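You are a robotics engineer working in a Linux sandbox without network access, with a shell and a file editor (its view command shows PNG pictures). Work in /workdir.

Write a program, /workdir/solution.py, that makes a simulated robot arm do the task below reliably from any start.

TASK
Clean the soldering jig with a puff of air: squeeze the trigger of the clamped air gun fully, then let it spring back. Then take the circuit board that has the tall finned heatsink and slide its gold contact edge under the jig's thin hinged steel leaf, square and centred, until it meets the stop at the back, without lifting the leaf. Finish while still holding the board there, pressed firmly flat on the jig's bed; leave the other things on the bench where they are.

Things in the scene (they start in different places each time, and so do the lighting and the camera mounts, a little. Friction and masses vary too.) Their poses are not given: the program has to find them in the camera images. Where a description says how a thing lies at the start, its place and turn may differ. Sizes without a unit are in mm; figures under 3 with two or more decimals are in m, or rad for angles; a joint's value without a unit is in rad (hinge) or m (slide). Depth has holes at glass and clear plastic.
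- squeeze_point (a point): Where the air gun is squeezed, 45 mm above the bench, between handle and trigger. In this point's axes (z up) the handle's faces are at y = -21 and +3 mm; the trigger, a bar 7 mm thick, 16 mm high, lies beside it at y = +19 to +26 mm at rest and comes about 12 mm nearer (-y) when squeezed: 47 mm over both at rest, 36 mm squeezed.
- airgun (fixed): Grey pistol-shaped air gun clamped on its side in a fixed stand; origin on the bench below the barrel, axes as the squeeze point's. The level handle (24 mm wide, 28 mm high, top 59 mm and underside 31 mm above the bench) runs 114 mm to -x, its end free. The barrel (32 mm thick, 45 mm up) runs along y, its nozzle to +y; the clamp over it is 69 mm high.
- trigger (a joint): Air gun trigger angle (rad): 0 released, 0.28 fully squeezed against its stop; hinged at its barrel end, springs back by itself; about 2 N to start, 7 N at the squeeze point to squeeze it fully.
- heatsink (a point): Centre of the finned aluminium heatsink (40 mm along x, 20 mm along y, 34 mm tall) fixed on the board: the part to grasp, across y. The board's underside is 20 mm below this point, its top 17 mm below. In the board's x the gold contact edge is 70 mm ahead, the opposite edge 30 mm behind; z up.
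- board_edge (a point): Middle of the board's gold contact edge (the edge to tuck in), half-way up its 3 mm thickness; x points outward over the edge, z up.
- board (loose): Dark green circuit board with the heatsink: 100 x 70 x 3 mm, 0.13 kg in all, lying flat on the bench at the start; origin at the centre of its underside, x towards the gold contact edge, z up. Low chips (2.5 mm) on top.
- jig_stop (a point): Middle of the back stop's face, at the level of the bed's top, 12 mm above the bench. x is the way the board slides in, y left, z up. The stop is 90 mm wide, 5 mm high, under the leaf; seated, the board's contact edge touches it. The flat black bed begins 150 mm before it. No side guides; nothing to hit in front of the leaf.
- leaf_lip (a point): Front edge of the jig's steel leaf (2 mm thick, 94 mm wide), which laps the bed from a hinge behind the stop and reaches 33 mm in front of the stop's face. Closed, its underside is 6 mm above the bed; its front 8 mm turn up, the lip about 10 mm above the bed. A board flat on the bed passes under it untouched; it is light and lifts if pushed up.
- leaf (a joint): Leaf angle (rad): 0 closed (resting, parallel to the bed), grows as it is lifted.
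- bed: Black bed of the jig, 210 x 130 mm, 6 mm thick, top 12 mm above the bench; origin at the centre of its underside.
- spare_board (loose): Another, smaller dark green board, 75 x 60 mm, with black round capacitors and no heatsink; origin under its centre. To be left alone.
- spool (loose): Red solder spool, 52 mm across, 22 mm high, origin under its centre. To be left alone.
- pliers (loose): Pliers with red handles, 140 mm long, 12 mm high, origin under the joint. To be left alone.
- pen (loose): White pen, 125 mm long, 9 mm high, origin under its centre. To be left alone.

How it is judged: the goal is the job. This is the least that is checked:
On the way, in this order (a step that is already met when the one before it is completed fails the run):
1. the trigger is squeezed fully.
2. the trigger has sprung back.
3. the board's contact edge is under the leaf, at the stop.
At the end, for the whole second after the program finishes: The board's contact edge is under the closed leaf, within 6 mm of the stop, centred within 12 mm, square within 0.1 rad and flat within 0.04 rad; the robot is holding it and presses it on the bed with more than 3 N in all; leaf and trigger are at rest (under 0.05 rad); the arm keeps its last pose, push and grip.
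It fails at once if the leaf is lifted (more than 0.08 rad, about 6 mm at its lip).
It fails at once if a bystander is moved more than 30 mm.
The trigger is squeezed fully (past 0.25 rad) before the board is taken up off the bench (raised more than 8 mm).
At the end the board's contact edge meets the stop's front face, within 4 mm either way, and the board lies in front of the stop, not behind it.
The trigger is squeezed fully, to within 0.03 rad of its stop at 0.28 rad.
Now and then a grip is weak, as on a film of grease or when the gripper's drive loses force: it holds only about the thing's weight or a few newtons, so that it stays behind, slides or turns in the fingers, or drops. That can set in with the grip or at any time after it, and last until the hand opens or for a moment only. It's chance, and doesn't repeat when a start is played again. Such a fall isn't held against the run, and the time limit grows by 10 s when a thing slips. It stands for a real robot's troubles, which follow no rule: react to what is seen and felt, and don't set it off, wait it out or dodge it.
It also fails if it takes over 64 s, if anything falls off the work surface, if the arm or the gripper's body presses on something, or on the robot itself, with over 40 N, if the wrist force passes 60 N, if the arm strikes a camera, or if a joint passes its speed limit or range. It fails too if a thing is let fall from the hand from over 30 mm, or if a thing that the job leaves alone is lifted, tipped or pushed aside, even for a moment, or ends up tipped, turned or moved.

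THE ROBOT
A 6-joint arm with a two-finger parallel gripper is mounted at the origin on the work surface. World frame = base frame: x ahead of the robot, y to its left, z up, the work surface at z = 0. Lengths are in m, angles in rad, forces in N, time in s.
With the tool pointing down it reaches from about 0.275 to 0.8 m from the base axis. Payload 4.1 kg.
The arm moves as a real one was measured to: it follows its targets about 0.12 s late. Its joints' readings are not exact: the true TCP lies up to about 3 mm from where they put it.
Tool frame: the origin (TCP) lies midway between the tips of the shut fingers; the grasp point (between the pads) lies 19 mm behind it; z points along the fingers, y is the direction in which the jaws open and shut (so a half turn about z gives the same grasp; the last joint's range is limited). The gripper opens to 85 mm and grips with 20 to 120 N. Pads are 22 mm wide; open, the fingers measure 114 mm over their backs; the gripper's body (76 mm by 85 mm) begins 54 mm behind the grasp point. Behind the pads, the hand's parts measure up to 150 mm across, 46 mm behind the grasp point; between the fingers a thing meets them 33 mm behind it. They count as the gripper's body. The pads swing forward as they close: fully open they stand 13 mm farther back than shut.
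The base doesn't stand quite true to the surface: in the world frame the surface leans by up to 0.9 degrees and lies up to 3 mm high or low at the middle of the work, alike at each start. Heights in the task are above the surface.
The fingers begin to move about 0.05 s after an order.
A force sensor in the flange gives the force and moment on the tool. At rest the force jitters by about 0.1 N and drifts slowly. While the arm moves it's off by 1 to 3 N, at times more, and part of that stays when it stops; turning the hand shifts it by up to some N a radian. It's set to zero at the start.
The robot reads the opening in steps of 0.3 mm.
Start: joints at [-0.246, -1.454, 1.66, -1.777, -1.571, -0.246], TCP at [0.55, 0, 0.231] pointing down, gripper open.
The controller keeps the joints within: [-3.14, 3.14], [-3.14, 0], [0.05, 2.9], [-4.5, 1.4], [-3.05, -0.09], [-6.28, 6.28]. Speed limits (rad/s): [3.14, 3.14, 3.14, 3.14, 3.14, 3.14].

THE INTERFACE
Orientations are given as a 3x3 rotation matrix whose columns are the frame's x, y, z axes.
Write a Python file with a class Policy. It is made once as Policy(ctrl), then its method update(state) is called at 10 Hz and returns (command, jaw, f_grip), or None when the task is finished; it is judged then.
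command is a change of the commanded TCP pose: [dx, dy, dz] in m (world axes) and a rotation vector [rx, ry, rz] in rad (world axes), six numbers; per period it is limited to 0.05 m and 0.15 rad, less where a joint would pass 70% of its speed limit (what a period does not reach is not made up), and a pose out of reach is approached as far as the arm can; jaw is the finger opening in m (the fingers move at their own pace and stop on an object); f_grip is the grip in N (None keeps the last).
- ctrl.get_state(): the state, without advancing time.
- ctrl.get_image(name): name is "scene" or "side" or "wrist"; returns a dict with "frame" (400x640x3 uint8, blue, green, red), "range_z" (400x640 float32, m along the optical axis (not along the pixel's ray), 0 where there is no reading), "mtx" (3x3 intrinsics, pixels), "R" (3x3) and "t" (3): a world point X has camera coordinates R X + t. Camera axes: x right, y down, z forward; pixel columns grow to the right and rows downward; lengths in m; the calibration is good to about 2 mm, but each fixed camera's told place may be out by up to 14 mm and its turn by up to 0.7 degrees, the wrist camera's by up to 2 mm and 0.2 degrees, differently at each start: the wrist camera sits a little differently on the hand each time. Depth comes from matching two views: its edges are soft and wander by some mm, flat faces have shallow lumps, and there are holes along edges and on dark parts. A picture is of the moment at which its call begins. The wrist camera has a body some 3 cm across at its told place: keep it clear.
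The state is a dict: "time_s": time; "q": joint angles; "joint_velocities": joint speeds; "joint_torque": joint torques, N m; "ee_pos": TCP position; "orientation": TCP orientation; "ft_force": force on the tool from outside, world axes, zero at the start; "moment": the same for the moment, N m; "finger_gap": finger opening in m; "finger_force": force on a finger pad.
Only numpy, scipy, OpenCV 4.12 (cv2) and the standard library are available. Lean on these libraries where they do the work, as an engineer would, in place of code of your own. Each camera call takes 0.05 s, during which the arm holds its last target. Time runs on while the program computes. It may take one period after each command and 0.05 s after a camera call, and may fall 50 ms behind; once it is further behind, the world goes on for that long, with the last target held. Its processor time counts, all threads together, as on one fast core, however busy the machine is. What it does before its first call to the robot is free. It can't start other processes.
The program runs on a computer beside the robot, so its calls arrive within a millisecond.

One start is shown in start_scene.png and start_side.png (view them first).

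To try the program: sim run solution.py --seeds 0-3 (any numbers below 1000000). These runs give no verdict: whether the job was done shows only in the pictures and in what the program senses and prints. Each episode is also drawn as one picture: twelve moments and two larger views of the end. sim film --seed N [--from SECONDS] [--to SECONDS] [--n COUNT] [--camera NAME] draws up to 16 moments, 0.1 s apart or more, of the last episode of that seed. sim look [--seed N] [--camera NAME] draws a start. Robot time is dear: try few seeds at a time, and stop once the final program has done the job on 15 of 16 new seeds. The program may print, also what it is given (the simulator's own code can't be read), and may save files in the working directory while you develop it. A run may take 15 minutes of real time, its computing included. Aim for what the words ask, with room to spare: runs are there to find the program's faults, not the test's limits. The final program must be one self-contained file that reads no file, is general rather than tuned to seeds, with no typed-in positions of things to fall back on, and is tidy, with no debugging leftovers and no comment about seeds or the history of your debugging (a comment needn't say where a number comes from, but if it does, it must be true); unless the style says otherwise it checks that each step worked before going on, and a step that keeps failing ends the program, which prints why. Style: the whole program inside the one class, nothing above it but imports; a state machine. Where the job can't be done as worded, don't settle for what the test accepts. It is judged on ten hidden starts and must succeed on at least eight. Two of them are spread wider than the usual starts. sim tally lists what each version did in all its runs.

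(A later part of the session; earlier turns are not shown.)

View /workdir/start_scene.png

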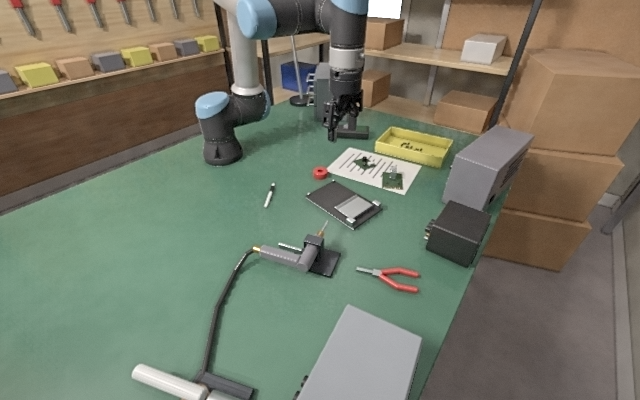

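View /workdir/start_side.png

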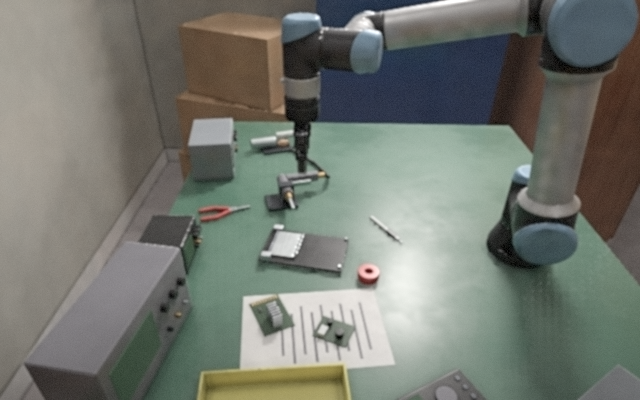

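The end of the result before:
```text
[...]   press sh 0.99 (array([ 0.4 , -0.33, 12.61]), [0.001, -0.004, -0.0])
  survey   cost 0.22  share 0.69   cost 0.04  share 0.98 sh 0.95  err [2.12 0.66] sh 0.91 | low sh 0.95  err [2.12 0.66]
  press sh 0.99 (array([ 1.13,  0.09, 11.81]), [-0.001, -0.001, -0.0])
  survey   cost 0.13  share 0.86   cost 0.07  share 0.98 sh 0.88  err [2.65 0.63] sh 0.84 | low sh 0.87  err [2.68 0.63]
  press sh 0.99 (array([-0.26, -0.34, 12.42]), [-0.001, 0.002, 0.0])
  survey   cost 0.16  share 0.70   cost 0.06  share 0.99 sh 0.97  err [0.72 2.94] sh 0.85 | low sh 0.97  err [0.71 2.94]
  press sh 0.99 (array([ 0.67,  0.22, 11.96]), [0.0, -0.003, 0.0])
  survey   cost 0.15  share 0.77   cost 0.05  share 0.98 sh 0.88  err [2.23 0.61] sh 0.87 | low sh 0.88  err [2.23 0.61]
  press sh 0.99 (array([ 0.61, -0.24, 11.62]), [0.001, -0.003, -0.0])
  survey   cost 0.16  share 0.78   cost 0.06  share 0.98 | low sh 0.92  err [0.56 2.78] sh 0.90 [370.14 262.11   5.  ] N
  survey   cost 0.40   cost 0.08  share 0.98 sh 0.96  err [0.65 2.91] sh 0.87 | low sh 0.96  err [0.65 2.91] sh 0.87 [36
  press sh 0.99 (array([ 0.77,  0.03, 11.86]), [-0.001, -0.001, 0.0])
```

```bash
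cd /workdir; sim run solution.py --seeds 1001,2000-2006 | grep -v drawn
```

```text
seed 1001: ran (24.86 s, 0.56 s of it while the program computed)
  peaks (forces smoothed over 0.04 s; joint_speed as a share of its limit): {'wrist_N': 17.67, 'joint_speed': 0.48}
  printed:
    Done: the board is at the stop, pressed with 13 N.
seed 2000: ran (27.65 s, 0.35 s of it while the program computed)
  peaks (forces smoothed over 0.04 s; joint_speed as a share of its limit): {'wrist_N': 19.73, 'joint_speed': 0.52}
  printed:
    Done: the board is at the stop, pressed with 13 N.
seed 2001: ran (24.37 s, 0.38 s of it while the program computed)
  peaks (forces smoothed over 0.04 s; joint_speed as a share of its limit): {'wrist_N': 19.54, 'joint_speed': 0.29}
  printed:
    Done: the board is at the stop, pressed with 12 N.
seed 2002: ran (32.79 s, 0.34 s of it while the program computed)
  peaks (forces smoothed over 0.04 s; joint_speed as a share of its limit): {'wrist_N': 19.09, 'joint_speed': 0.51}
  printed:
    26.5 s: the board slipped on the bed or met no stop; trying again.
    Done: the board is at the stop, pressed with 13 N.
seed 2003: ran (24.92 s, 0.53 s of it while the program computed)
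  peaks (forces smoothed over 0.04 s; joint_speed as a share of its limit): {'wrist_N': 19.21, 'joint_speed': 0.31}
  printed:
    Done: the board is at the stop, pressed with 13 N.
seed 2004: ran (28.22 s, 0.42 s of it while the program computed)
  peaks (forces smoothed over 0.04 s; joint_speed as a share of its limit): {'wrist_N': 17.53, 'joint_speed': 0.32}
  printed:
    Done: the board is at the stop, pressed with 13 N.
seed 2005: ran (30.03 s, 0.63 s of it while the program computed)
  peaks (forces smoothed over 0.04 s; joint_speed as a share of its limit): {'wrist_N': 18.72, 'joint_speed': 0.29}
  printed:
    Done: the board is at the stop, pressed with 13 N.
seed 2006: ran (27.35 s, 0.35 s of it while the program computed)
  peaks (forces smoothed over 0.04 s; joint_speed as a share of its limit): {'wrist_N': 17.72, 'joint_speed': 0.37}
  printed:
    Done: the board is at the stop, pressed with 12 N.
8 run
```

```bash
cd /workdir; sim run solution.py --seeds 2007-2015 | grep -v drawn; python3 -c "
import cv2,numpy as np,glob
im=[]
for s in range(2000,2016):
    i=cv2.imread(glob.glob(f'pics/film_*_{s}.png')[0])[675:]
    i=cv2.resize(np.hstack([i[:,100:520],i[:,600:]]),None,fx=.62,fy=.62,interpolation=cv2.INTER_AREA); cv2.putText(i,str(s),(5,270),0,.7,(0,255,255),2); im.append(i)
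im+= [im[0]*0]*2
cv2.imwrite('m.png',np.vstack([np.hstack(im[k:k+3]) for k in range(0,18,3)]))
"
```

View /workdir/m.png

```text
seed 2007: ran (28.42 s, 0.57 s of it while the program computed)
  peaks (forces smoothed over 0.04 s; joint_speed as a share of its limit): {'wrist_N': 17.41, 'joint_speed': 0.31}
  printed:
    Done: the board is at the stop, pressed with 12 N.
seed 2008: ran (28.8 s, 0.4 s of it while the program computed)
  peaks (forces smoothed over 0.04 s; joint_speed as a share of its limit): {'wrist_N': 20.01, 'joint_speed': 0.48}
  printed:
    Done: the board is at the stop, pressed with 12 N.
seed 2009: ran (28.42 s, 0.33 s of it while the program computed)
  peaks (forces smoothed over 0.04 s; joint_speed as a share of its limit): {'wrist_N': 16.97, 'joint_speed': 0.49}
  printed:
    Done: the board is at the stop, pressed with 13 N.
seed 2010: ran (26.43 s, 0.53 s of it while the program computed)
  peaks (forces smoothed over 0.04 s; joint_speed as a share of its limit): {'wrist_N': 22.41, 'joint_speed': 0.47}
  printed:
    Done: the board is at the stop, pressed with 14 N.
seed 2011: ran (25.61 s, 0.41 s of it while the program computed)
  peaks (forces smoothed over 0.04 s; joint_speed as a share of its limit): {'wrist_N': 20.83, 'joint_speed': 0.5}
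  printed:
    Done: the board is at the stop, pressed with 13 N.
seed 2012: ran (26.52 s, 0.32 s of it while the program computed)
  peaks (forces smoothed over 0.04 s; joint_speed as a share of its limit): {'wrist_N': 18.56, 'joint_speed': 0.53}
  printed:
    Done: the board is at the stop, pressed with 13 N.
seed 2013: ran (38.58 s, 0.47 s of it while the program computed)
  peaks (forces smoothed over 0.04 s; joint_speed as a share of its limit): {'wrist_N': 20.45, 'joint_speed': 0.35}
  printed:
    14.8 s: the board slipped on lifting; trying again.
    20.6 s: the board slipped on lifting; trying again.
    Done: the board is at the stop, pressed with 12 N.
seed 2014: ran (25.57 s, 0.27 s of it while the program computed)
  peaks (forces smoothed over 0.04 s; joint_speed as a share of its limit): {'wrist_N': 18.68, 'joint_speed': 0.35}
  printed:
    Done: the board is at the stop, pressed with 13 N.
seed 2015: ran (27.34 s, 0.54 s of it while the program computed)
  peaks (forces smoothed over 0.04 s; joint_speed as a share of its limit): {'wrist_N': 15.36, 'joint_speed': 0.29}
  printed:
    Done: the board is at the stop, pressed with 13 N.
9 run
```

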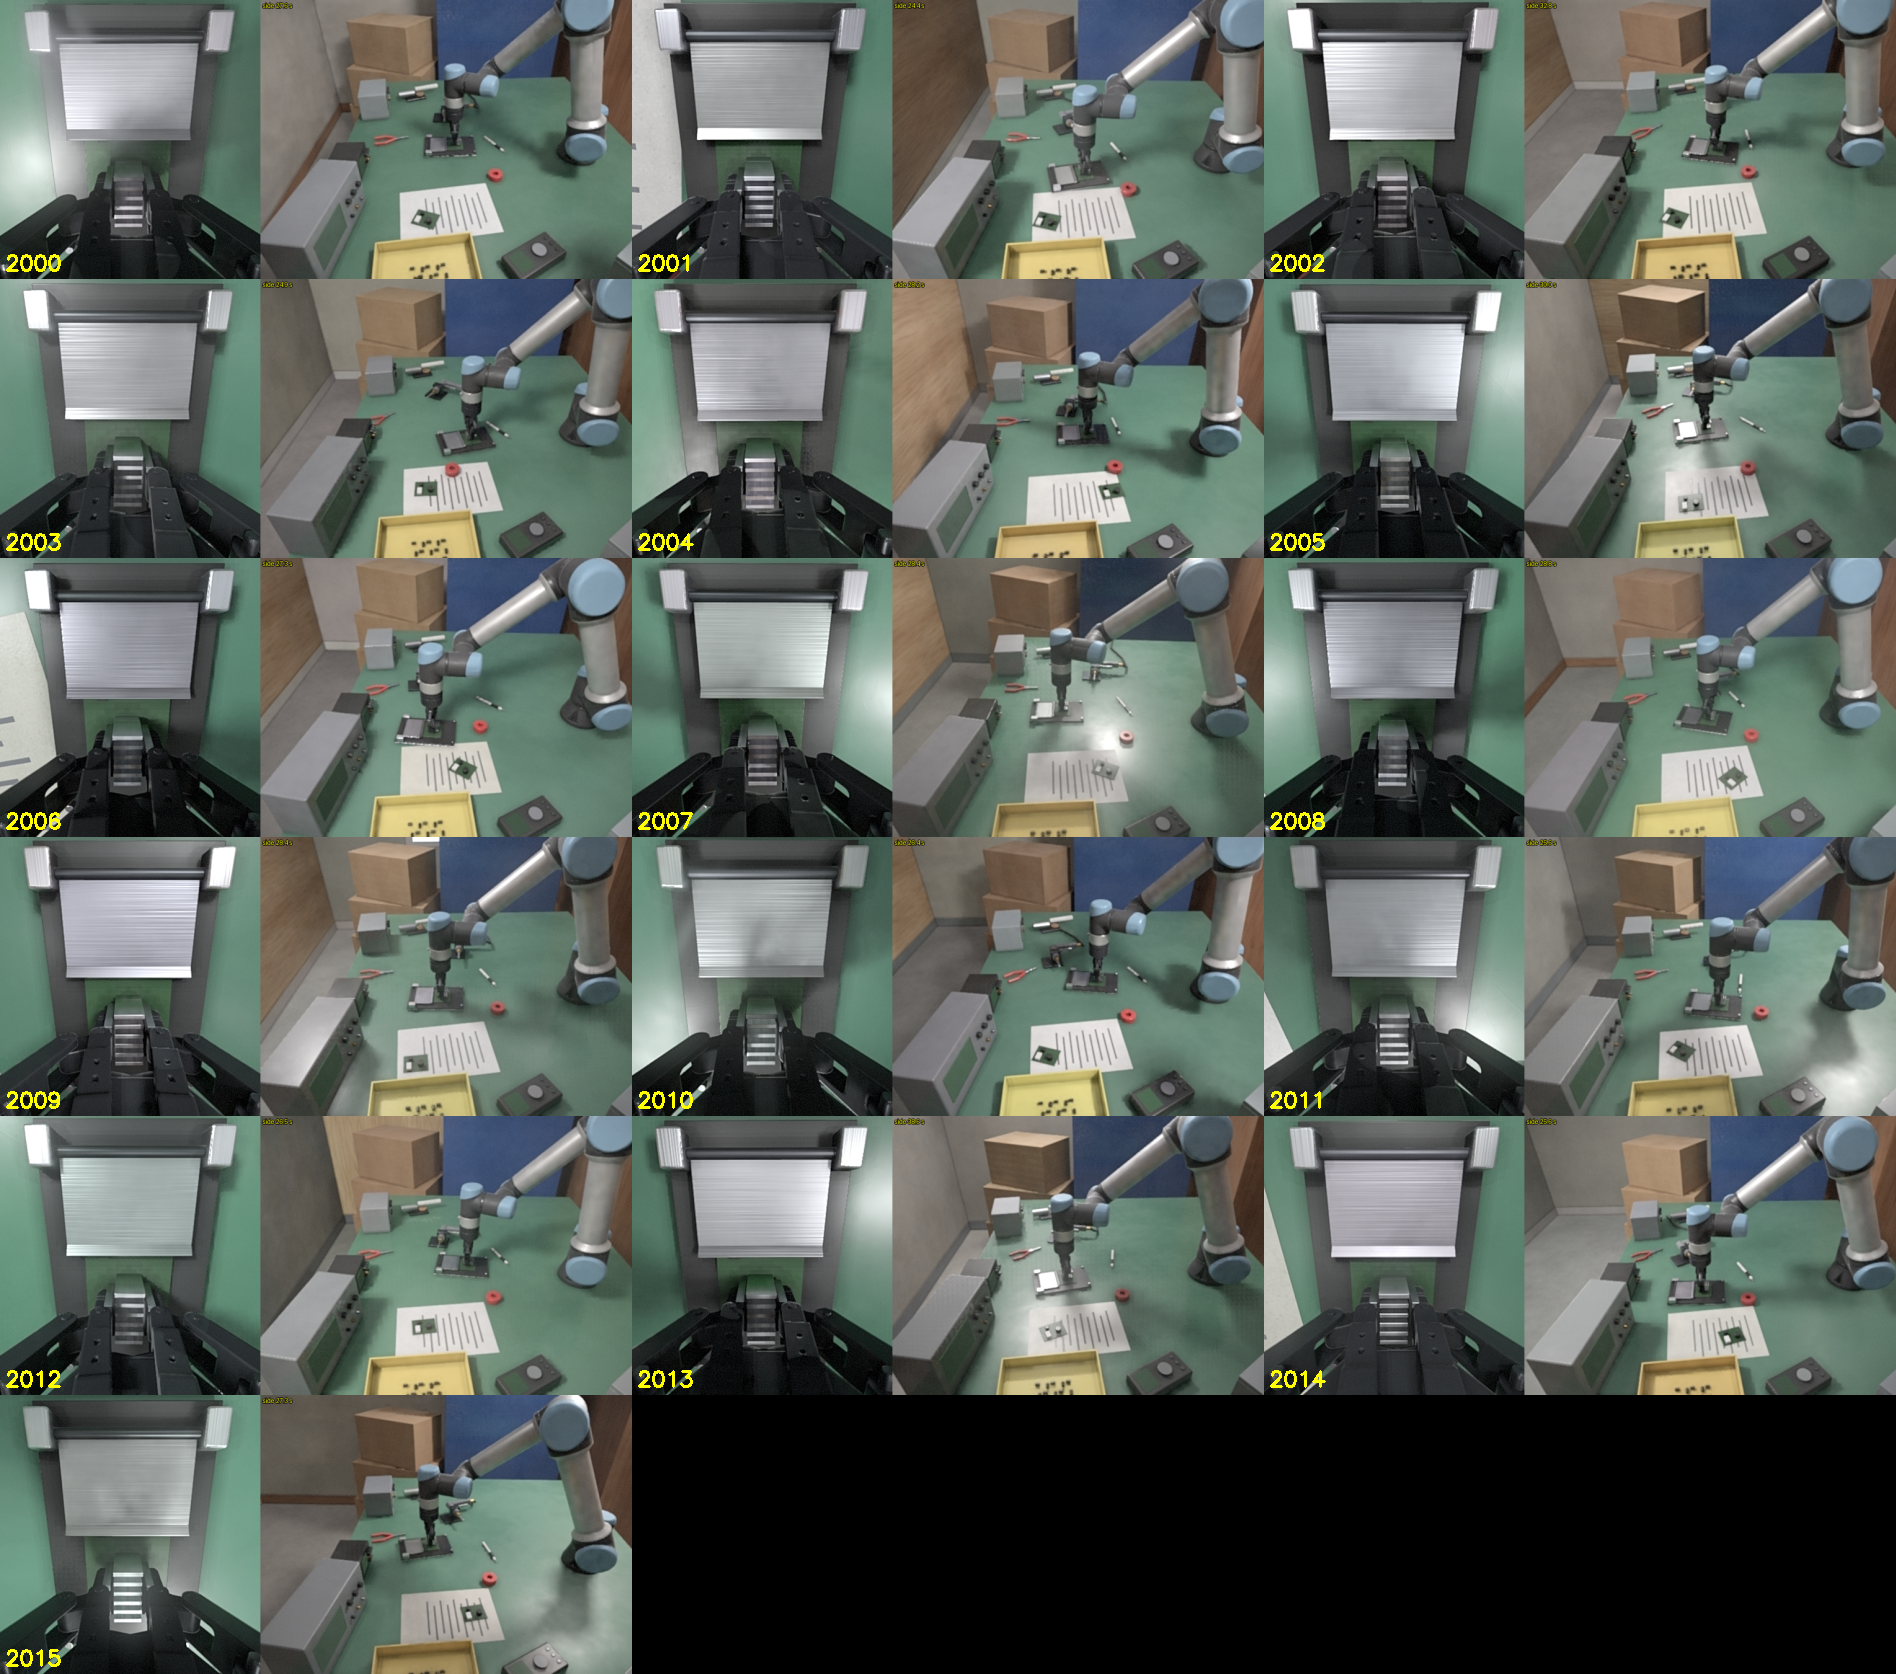

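```bash
cd /workdir; a=$(sim film --seed 2003 --from 0 --to 24.9 --n 4 --camera side | awk '{print $2}'); b=$(sim film --seed 2010 --from 5.0 --to 7.4 --n 8 --camera wrist| awk '{print $2}'); c=$(sim film --seed 2013 --from 14 --to 23.5 --n 8 --camera wrist| awk '{print $2}'); python3 -c "
import cv2,numpy as np
im=[cv2.imread(f) for f in '$a $b $c'.split()]
cv2.imwrite('m.png',np.vstack([cv2.resize(i,(1400,int(i.shape[0]*1400/i.shape[1]))) for i in im]))"; sim tally; sed -n '/# -* perception/,$p' solution.py | head -30; grep -n "dbg\|seed\|open(" solution.py; awk 'length>120' solution.py
```

View /workdir/m.png

```text
version 1, probe.py: 2 runs, on seeds 0-1; peak wrist force 0 N, highest fall 0 mm, largest shift of a thing to be left alone 0 mm
version 2, probe.py: 1 runs, on seeds 0; peak wrist force 1 N, highest fall 0 mm, largest shift of a thing to be left alone 0 mm
version 3, dev.py: 1 runs, on seeds 0; peak wrist force 61 N, highest fall 0 mm, largest shift of a thing to be left alone 0 mm
version 4, dev.py: 1 runs, on seeds 0; peak wrist force 24 N, highest fall 0 mm, largest shift of a thing to be left alone 0 mm
version 5, dev.py: 4 runs, on seeds 12,14,22,25; peak wrist force 21 N, highest fall 0 mm, largest shift of a thing to be left alone 0 mm
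version 6, devi.py: 2 runs, on seeds 1,21; peak wrist force 40 N, highest fall 17 mm, largest shift of a thing to be left alone 0 mm
version 7, devi.py: 2 runs, on seeds 21,32; peak wrist force 20 N, highest fall 33 mm, largest shift of a thing to be left alone 2 mm
version 8, dev.py: 6 runs, on seeds 10,20,24,27,29-30; peak wrist force 22 N, highest fall 0 mm, largest shift of a thing to be left alone 0 mm
version 9, solution.py: 8 runs, on seeds 1000-1007; peak wrist force 21 N, highest fall 349 mm, largest shift of a thing to be left alone 2 mm
version 10, dev.py: 1 runs, on seeds 1001; peak wrist force 2 N, highest fall 0 mm, largest shift of a thing to be left alone 0 mm
version 11, solution.py as it stands: 17 runs, on seeds 1001,2000-2015; peak wrist force 22 N, highest fall 0 mm, largest shift of a thing to be left alone 0 mm
    # -------------------------------------------------------------- perception

    def look(self):
        """The wrist camera's points in the world frame, less the hand's own; refits the bench."""
        image = self.ctrl.get_image("wrist")
        depth = cv2.medianBlur(image["range_z"], 3)
        if self.rays is None:
            rows, columns = np.indices(depth.shape)
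            self.rays = np.dstack([columns, rows, np.ones_like(rows)]) @ np.linalg.inv(image["mtx"]).T
        # Depth smears across edges: keep only the pixels on faces turned to the camera.
        step = cv2.morphologyEx(depth, cv2.MORPH_GRADIENT, np.ones((3, 3), np.uint8))
        keep = (depth > 0) & (step < 0.002 + 5 * depth / image["mtx"][0, 0])
        points = (self.rays[keep] * depth[keep, None] - image["t"]) @ image["R"]
        x, y, z = self.local(self.hand(), points).T
        fingers = (np.abs(x) < 0.015) & (np.abs(y) > self.state["finger_gap"] / 2 - 0.004) & (z < 0.002)
        points = points[~fingers & (z > -0.038)]
        low = points[::23][np.abs(points[::23, 2]) < 0.02]
        if len(low) > 500:
            self.bench = self.fit_plane(low, np.percentile(low[:, 2], 30), (0.007, 0.004, 0.002, 0.0015))[0]
        return points

    @staticmethod
    def fit_plane(points, height, tolerances):
        """A frame on the plane z(x, y) through the points near a height, and the share of them on it."""
        design = np.c_[points[:, :2], np.ones(len(points))]
        plane = np.array([0.0, 0.0, height])
        for tolerance in tolerances:
            near = np.abs(points[:, 2] - design @ plane) < tolerance
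            plane = np.linalg.lstsq(design[near], points[near, 2], rcond=None)[0]
        frame = np.eye(4)
```

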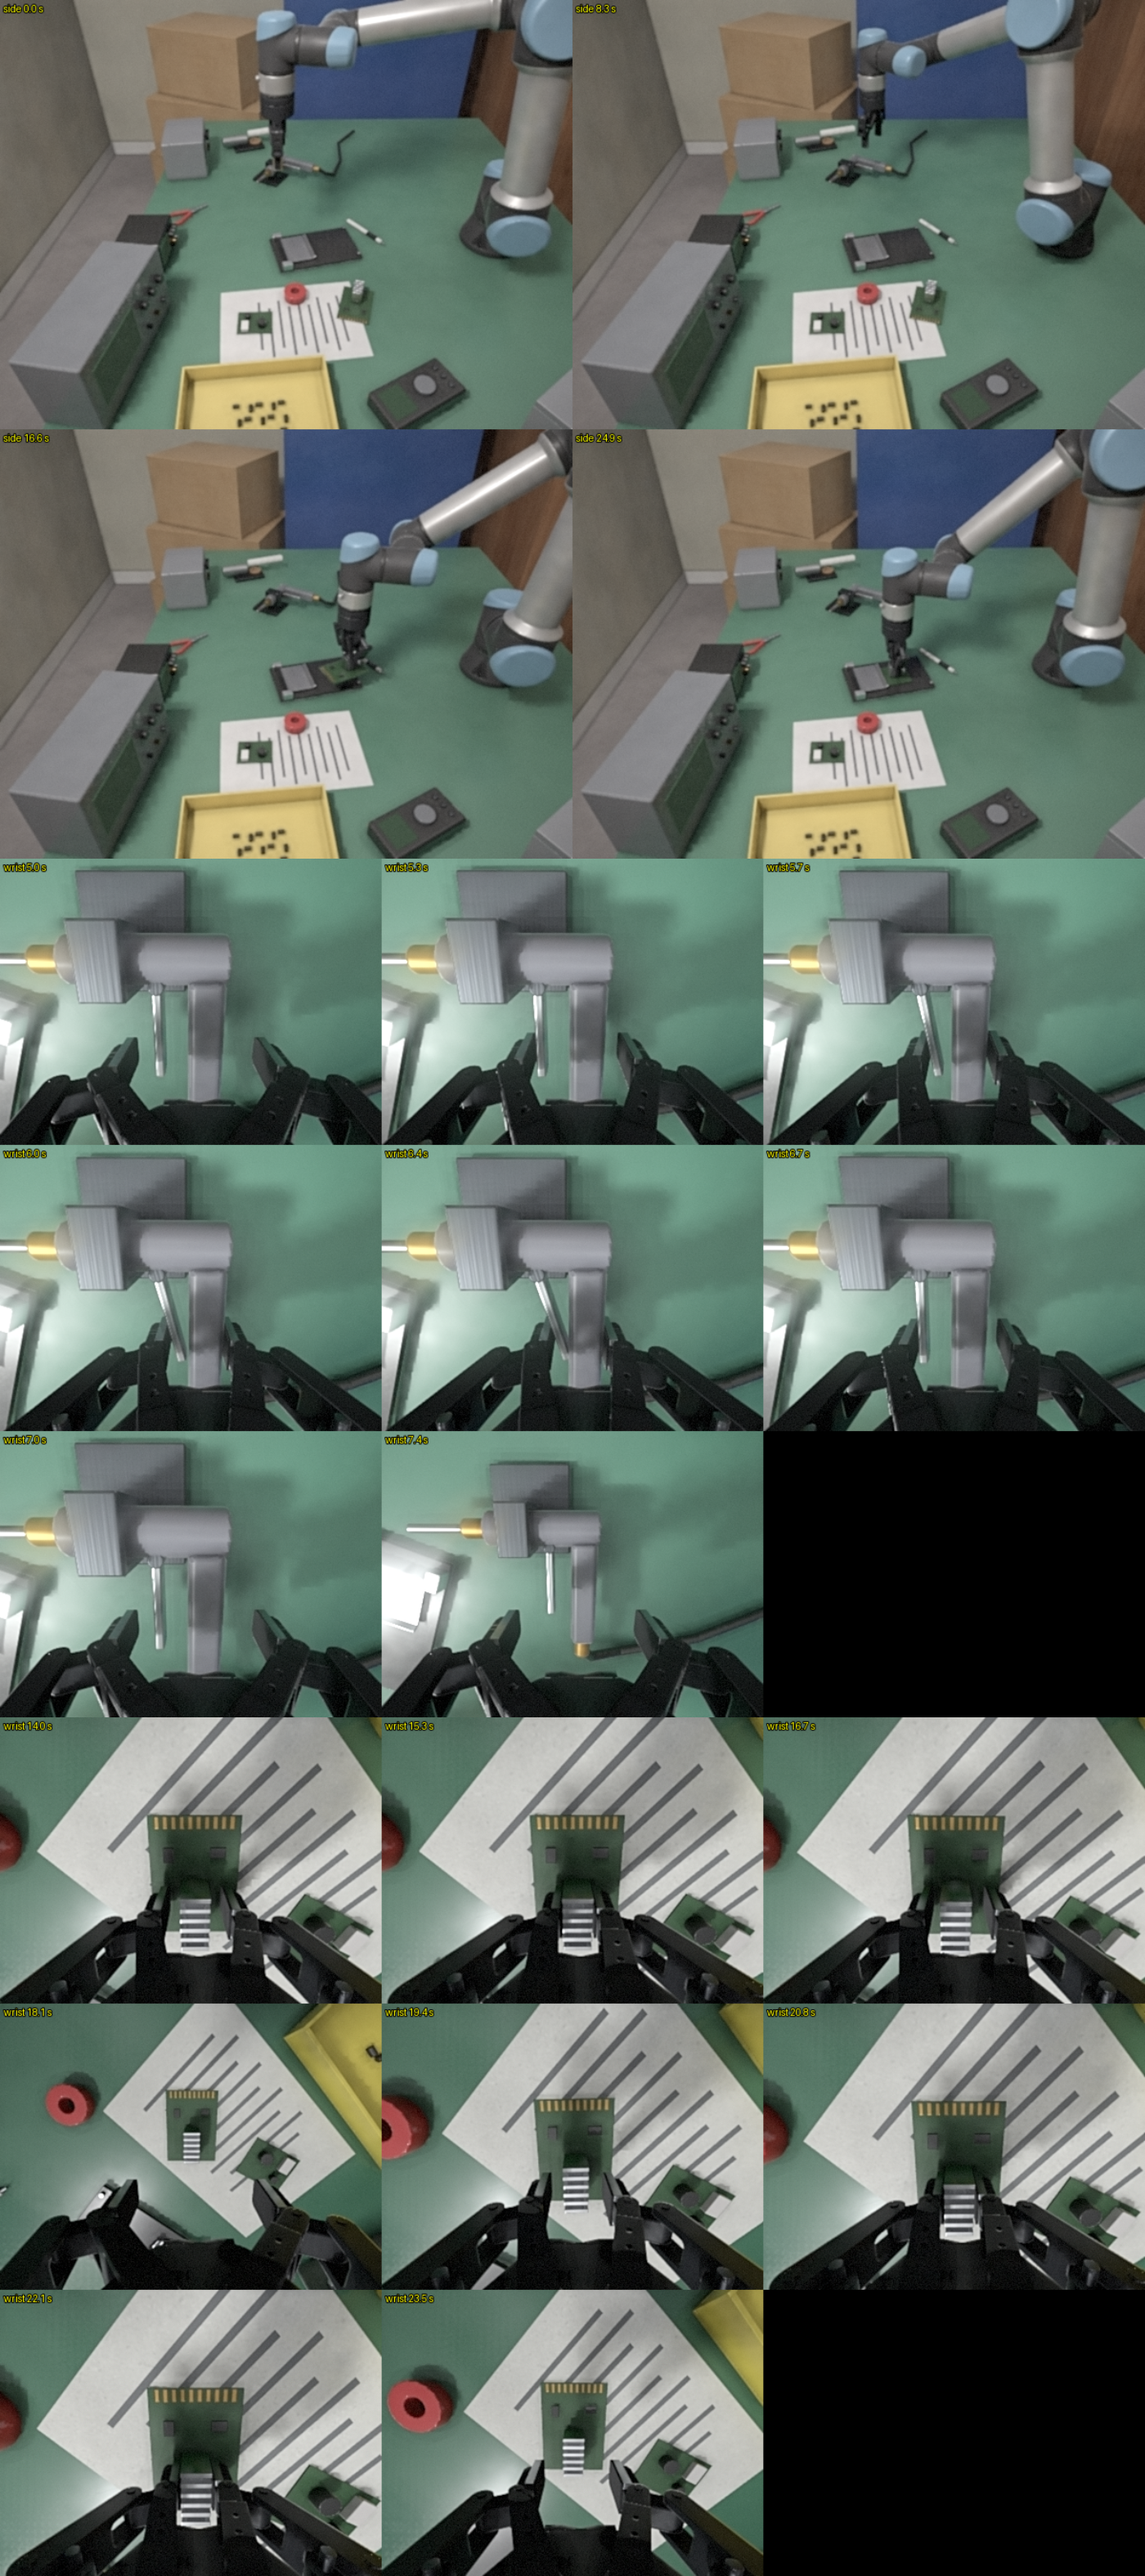

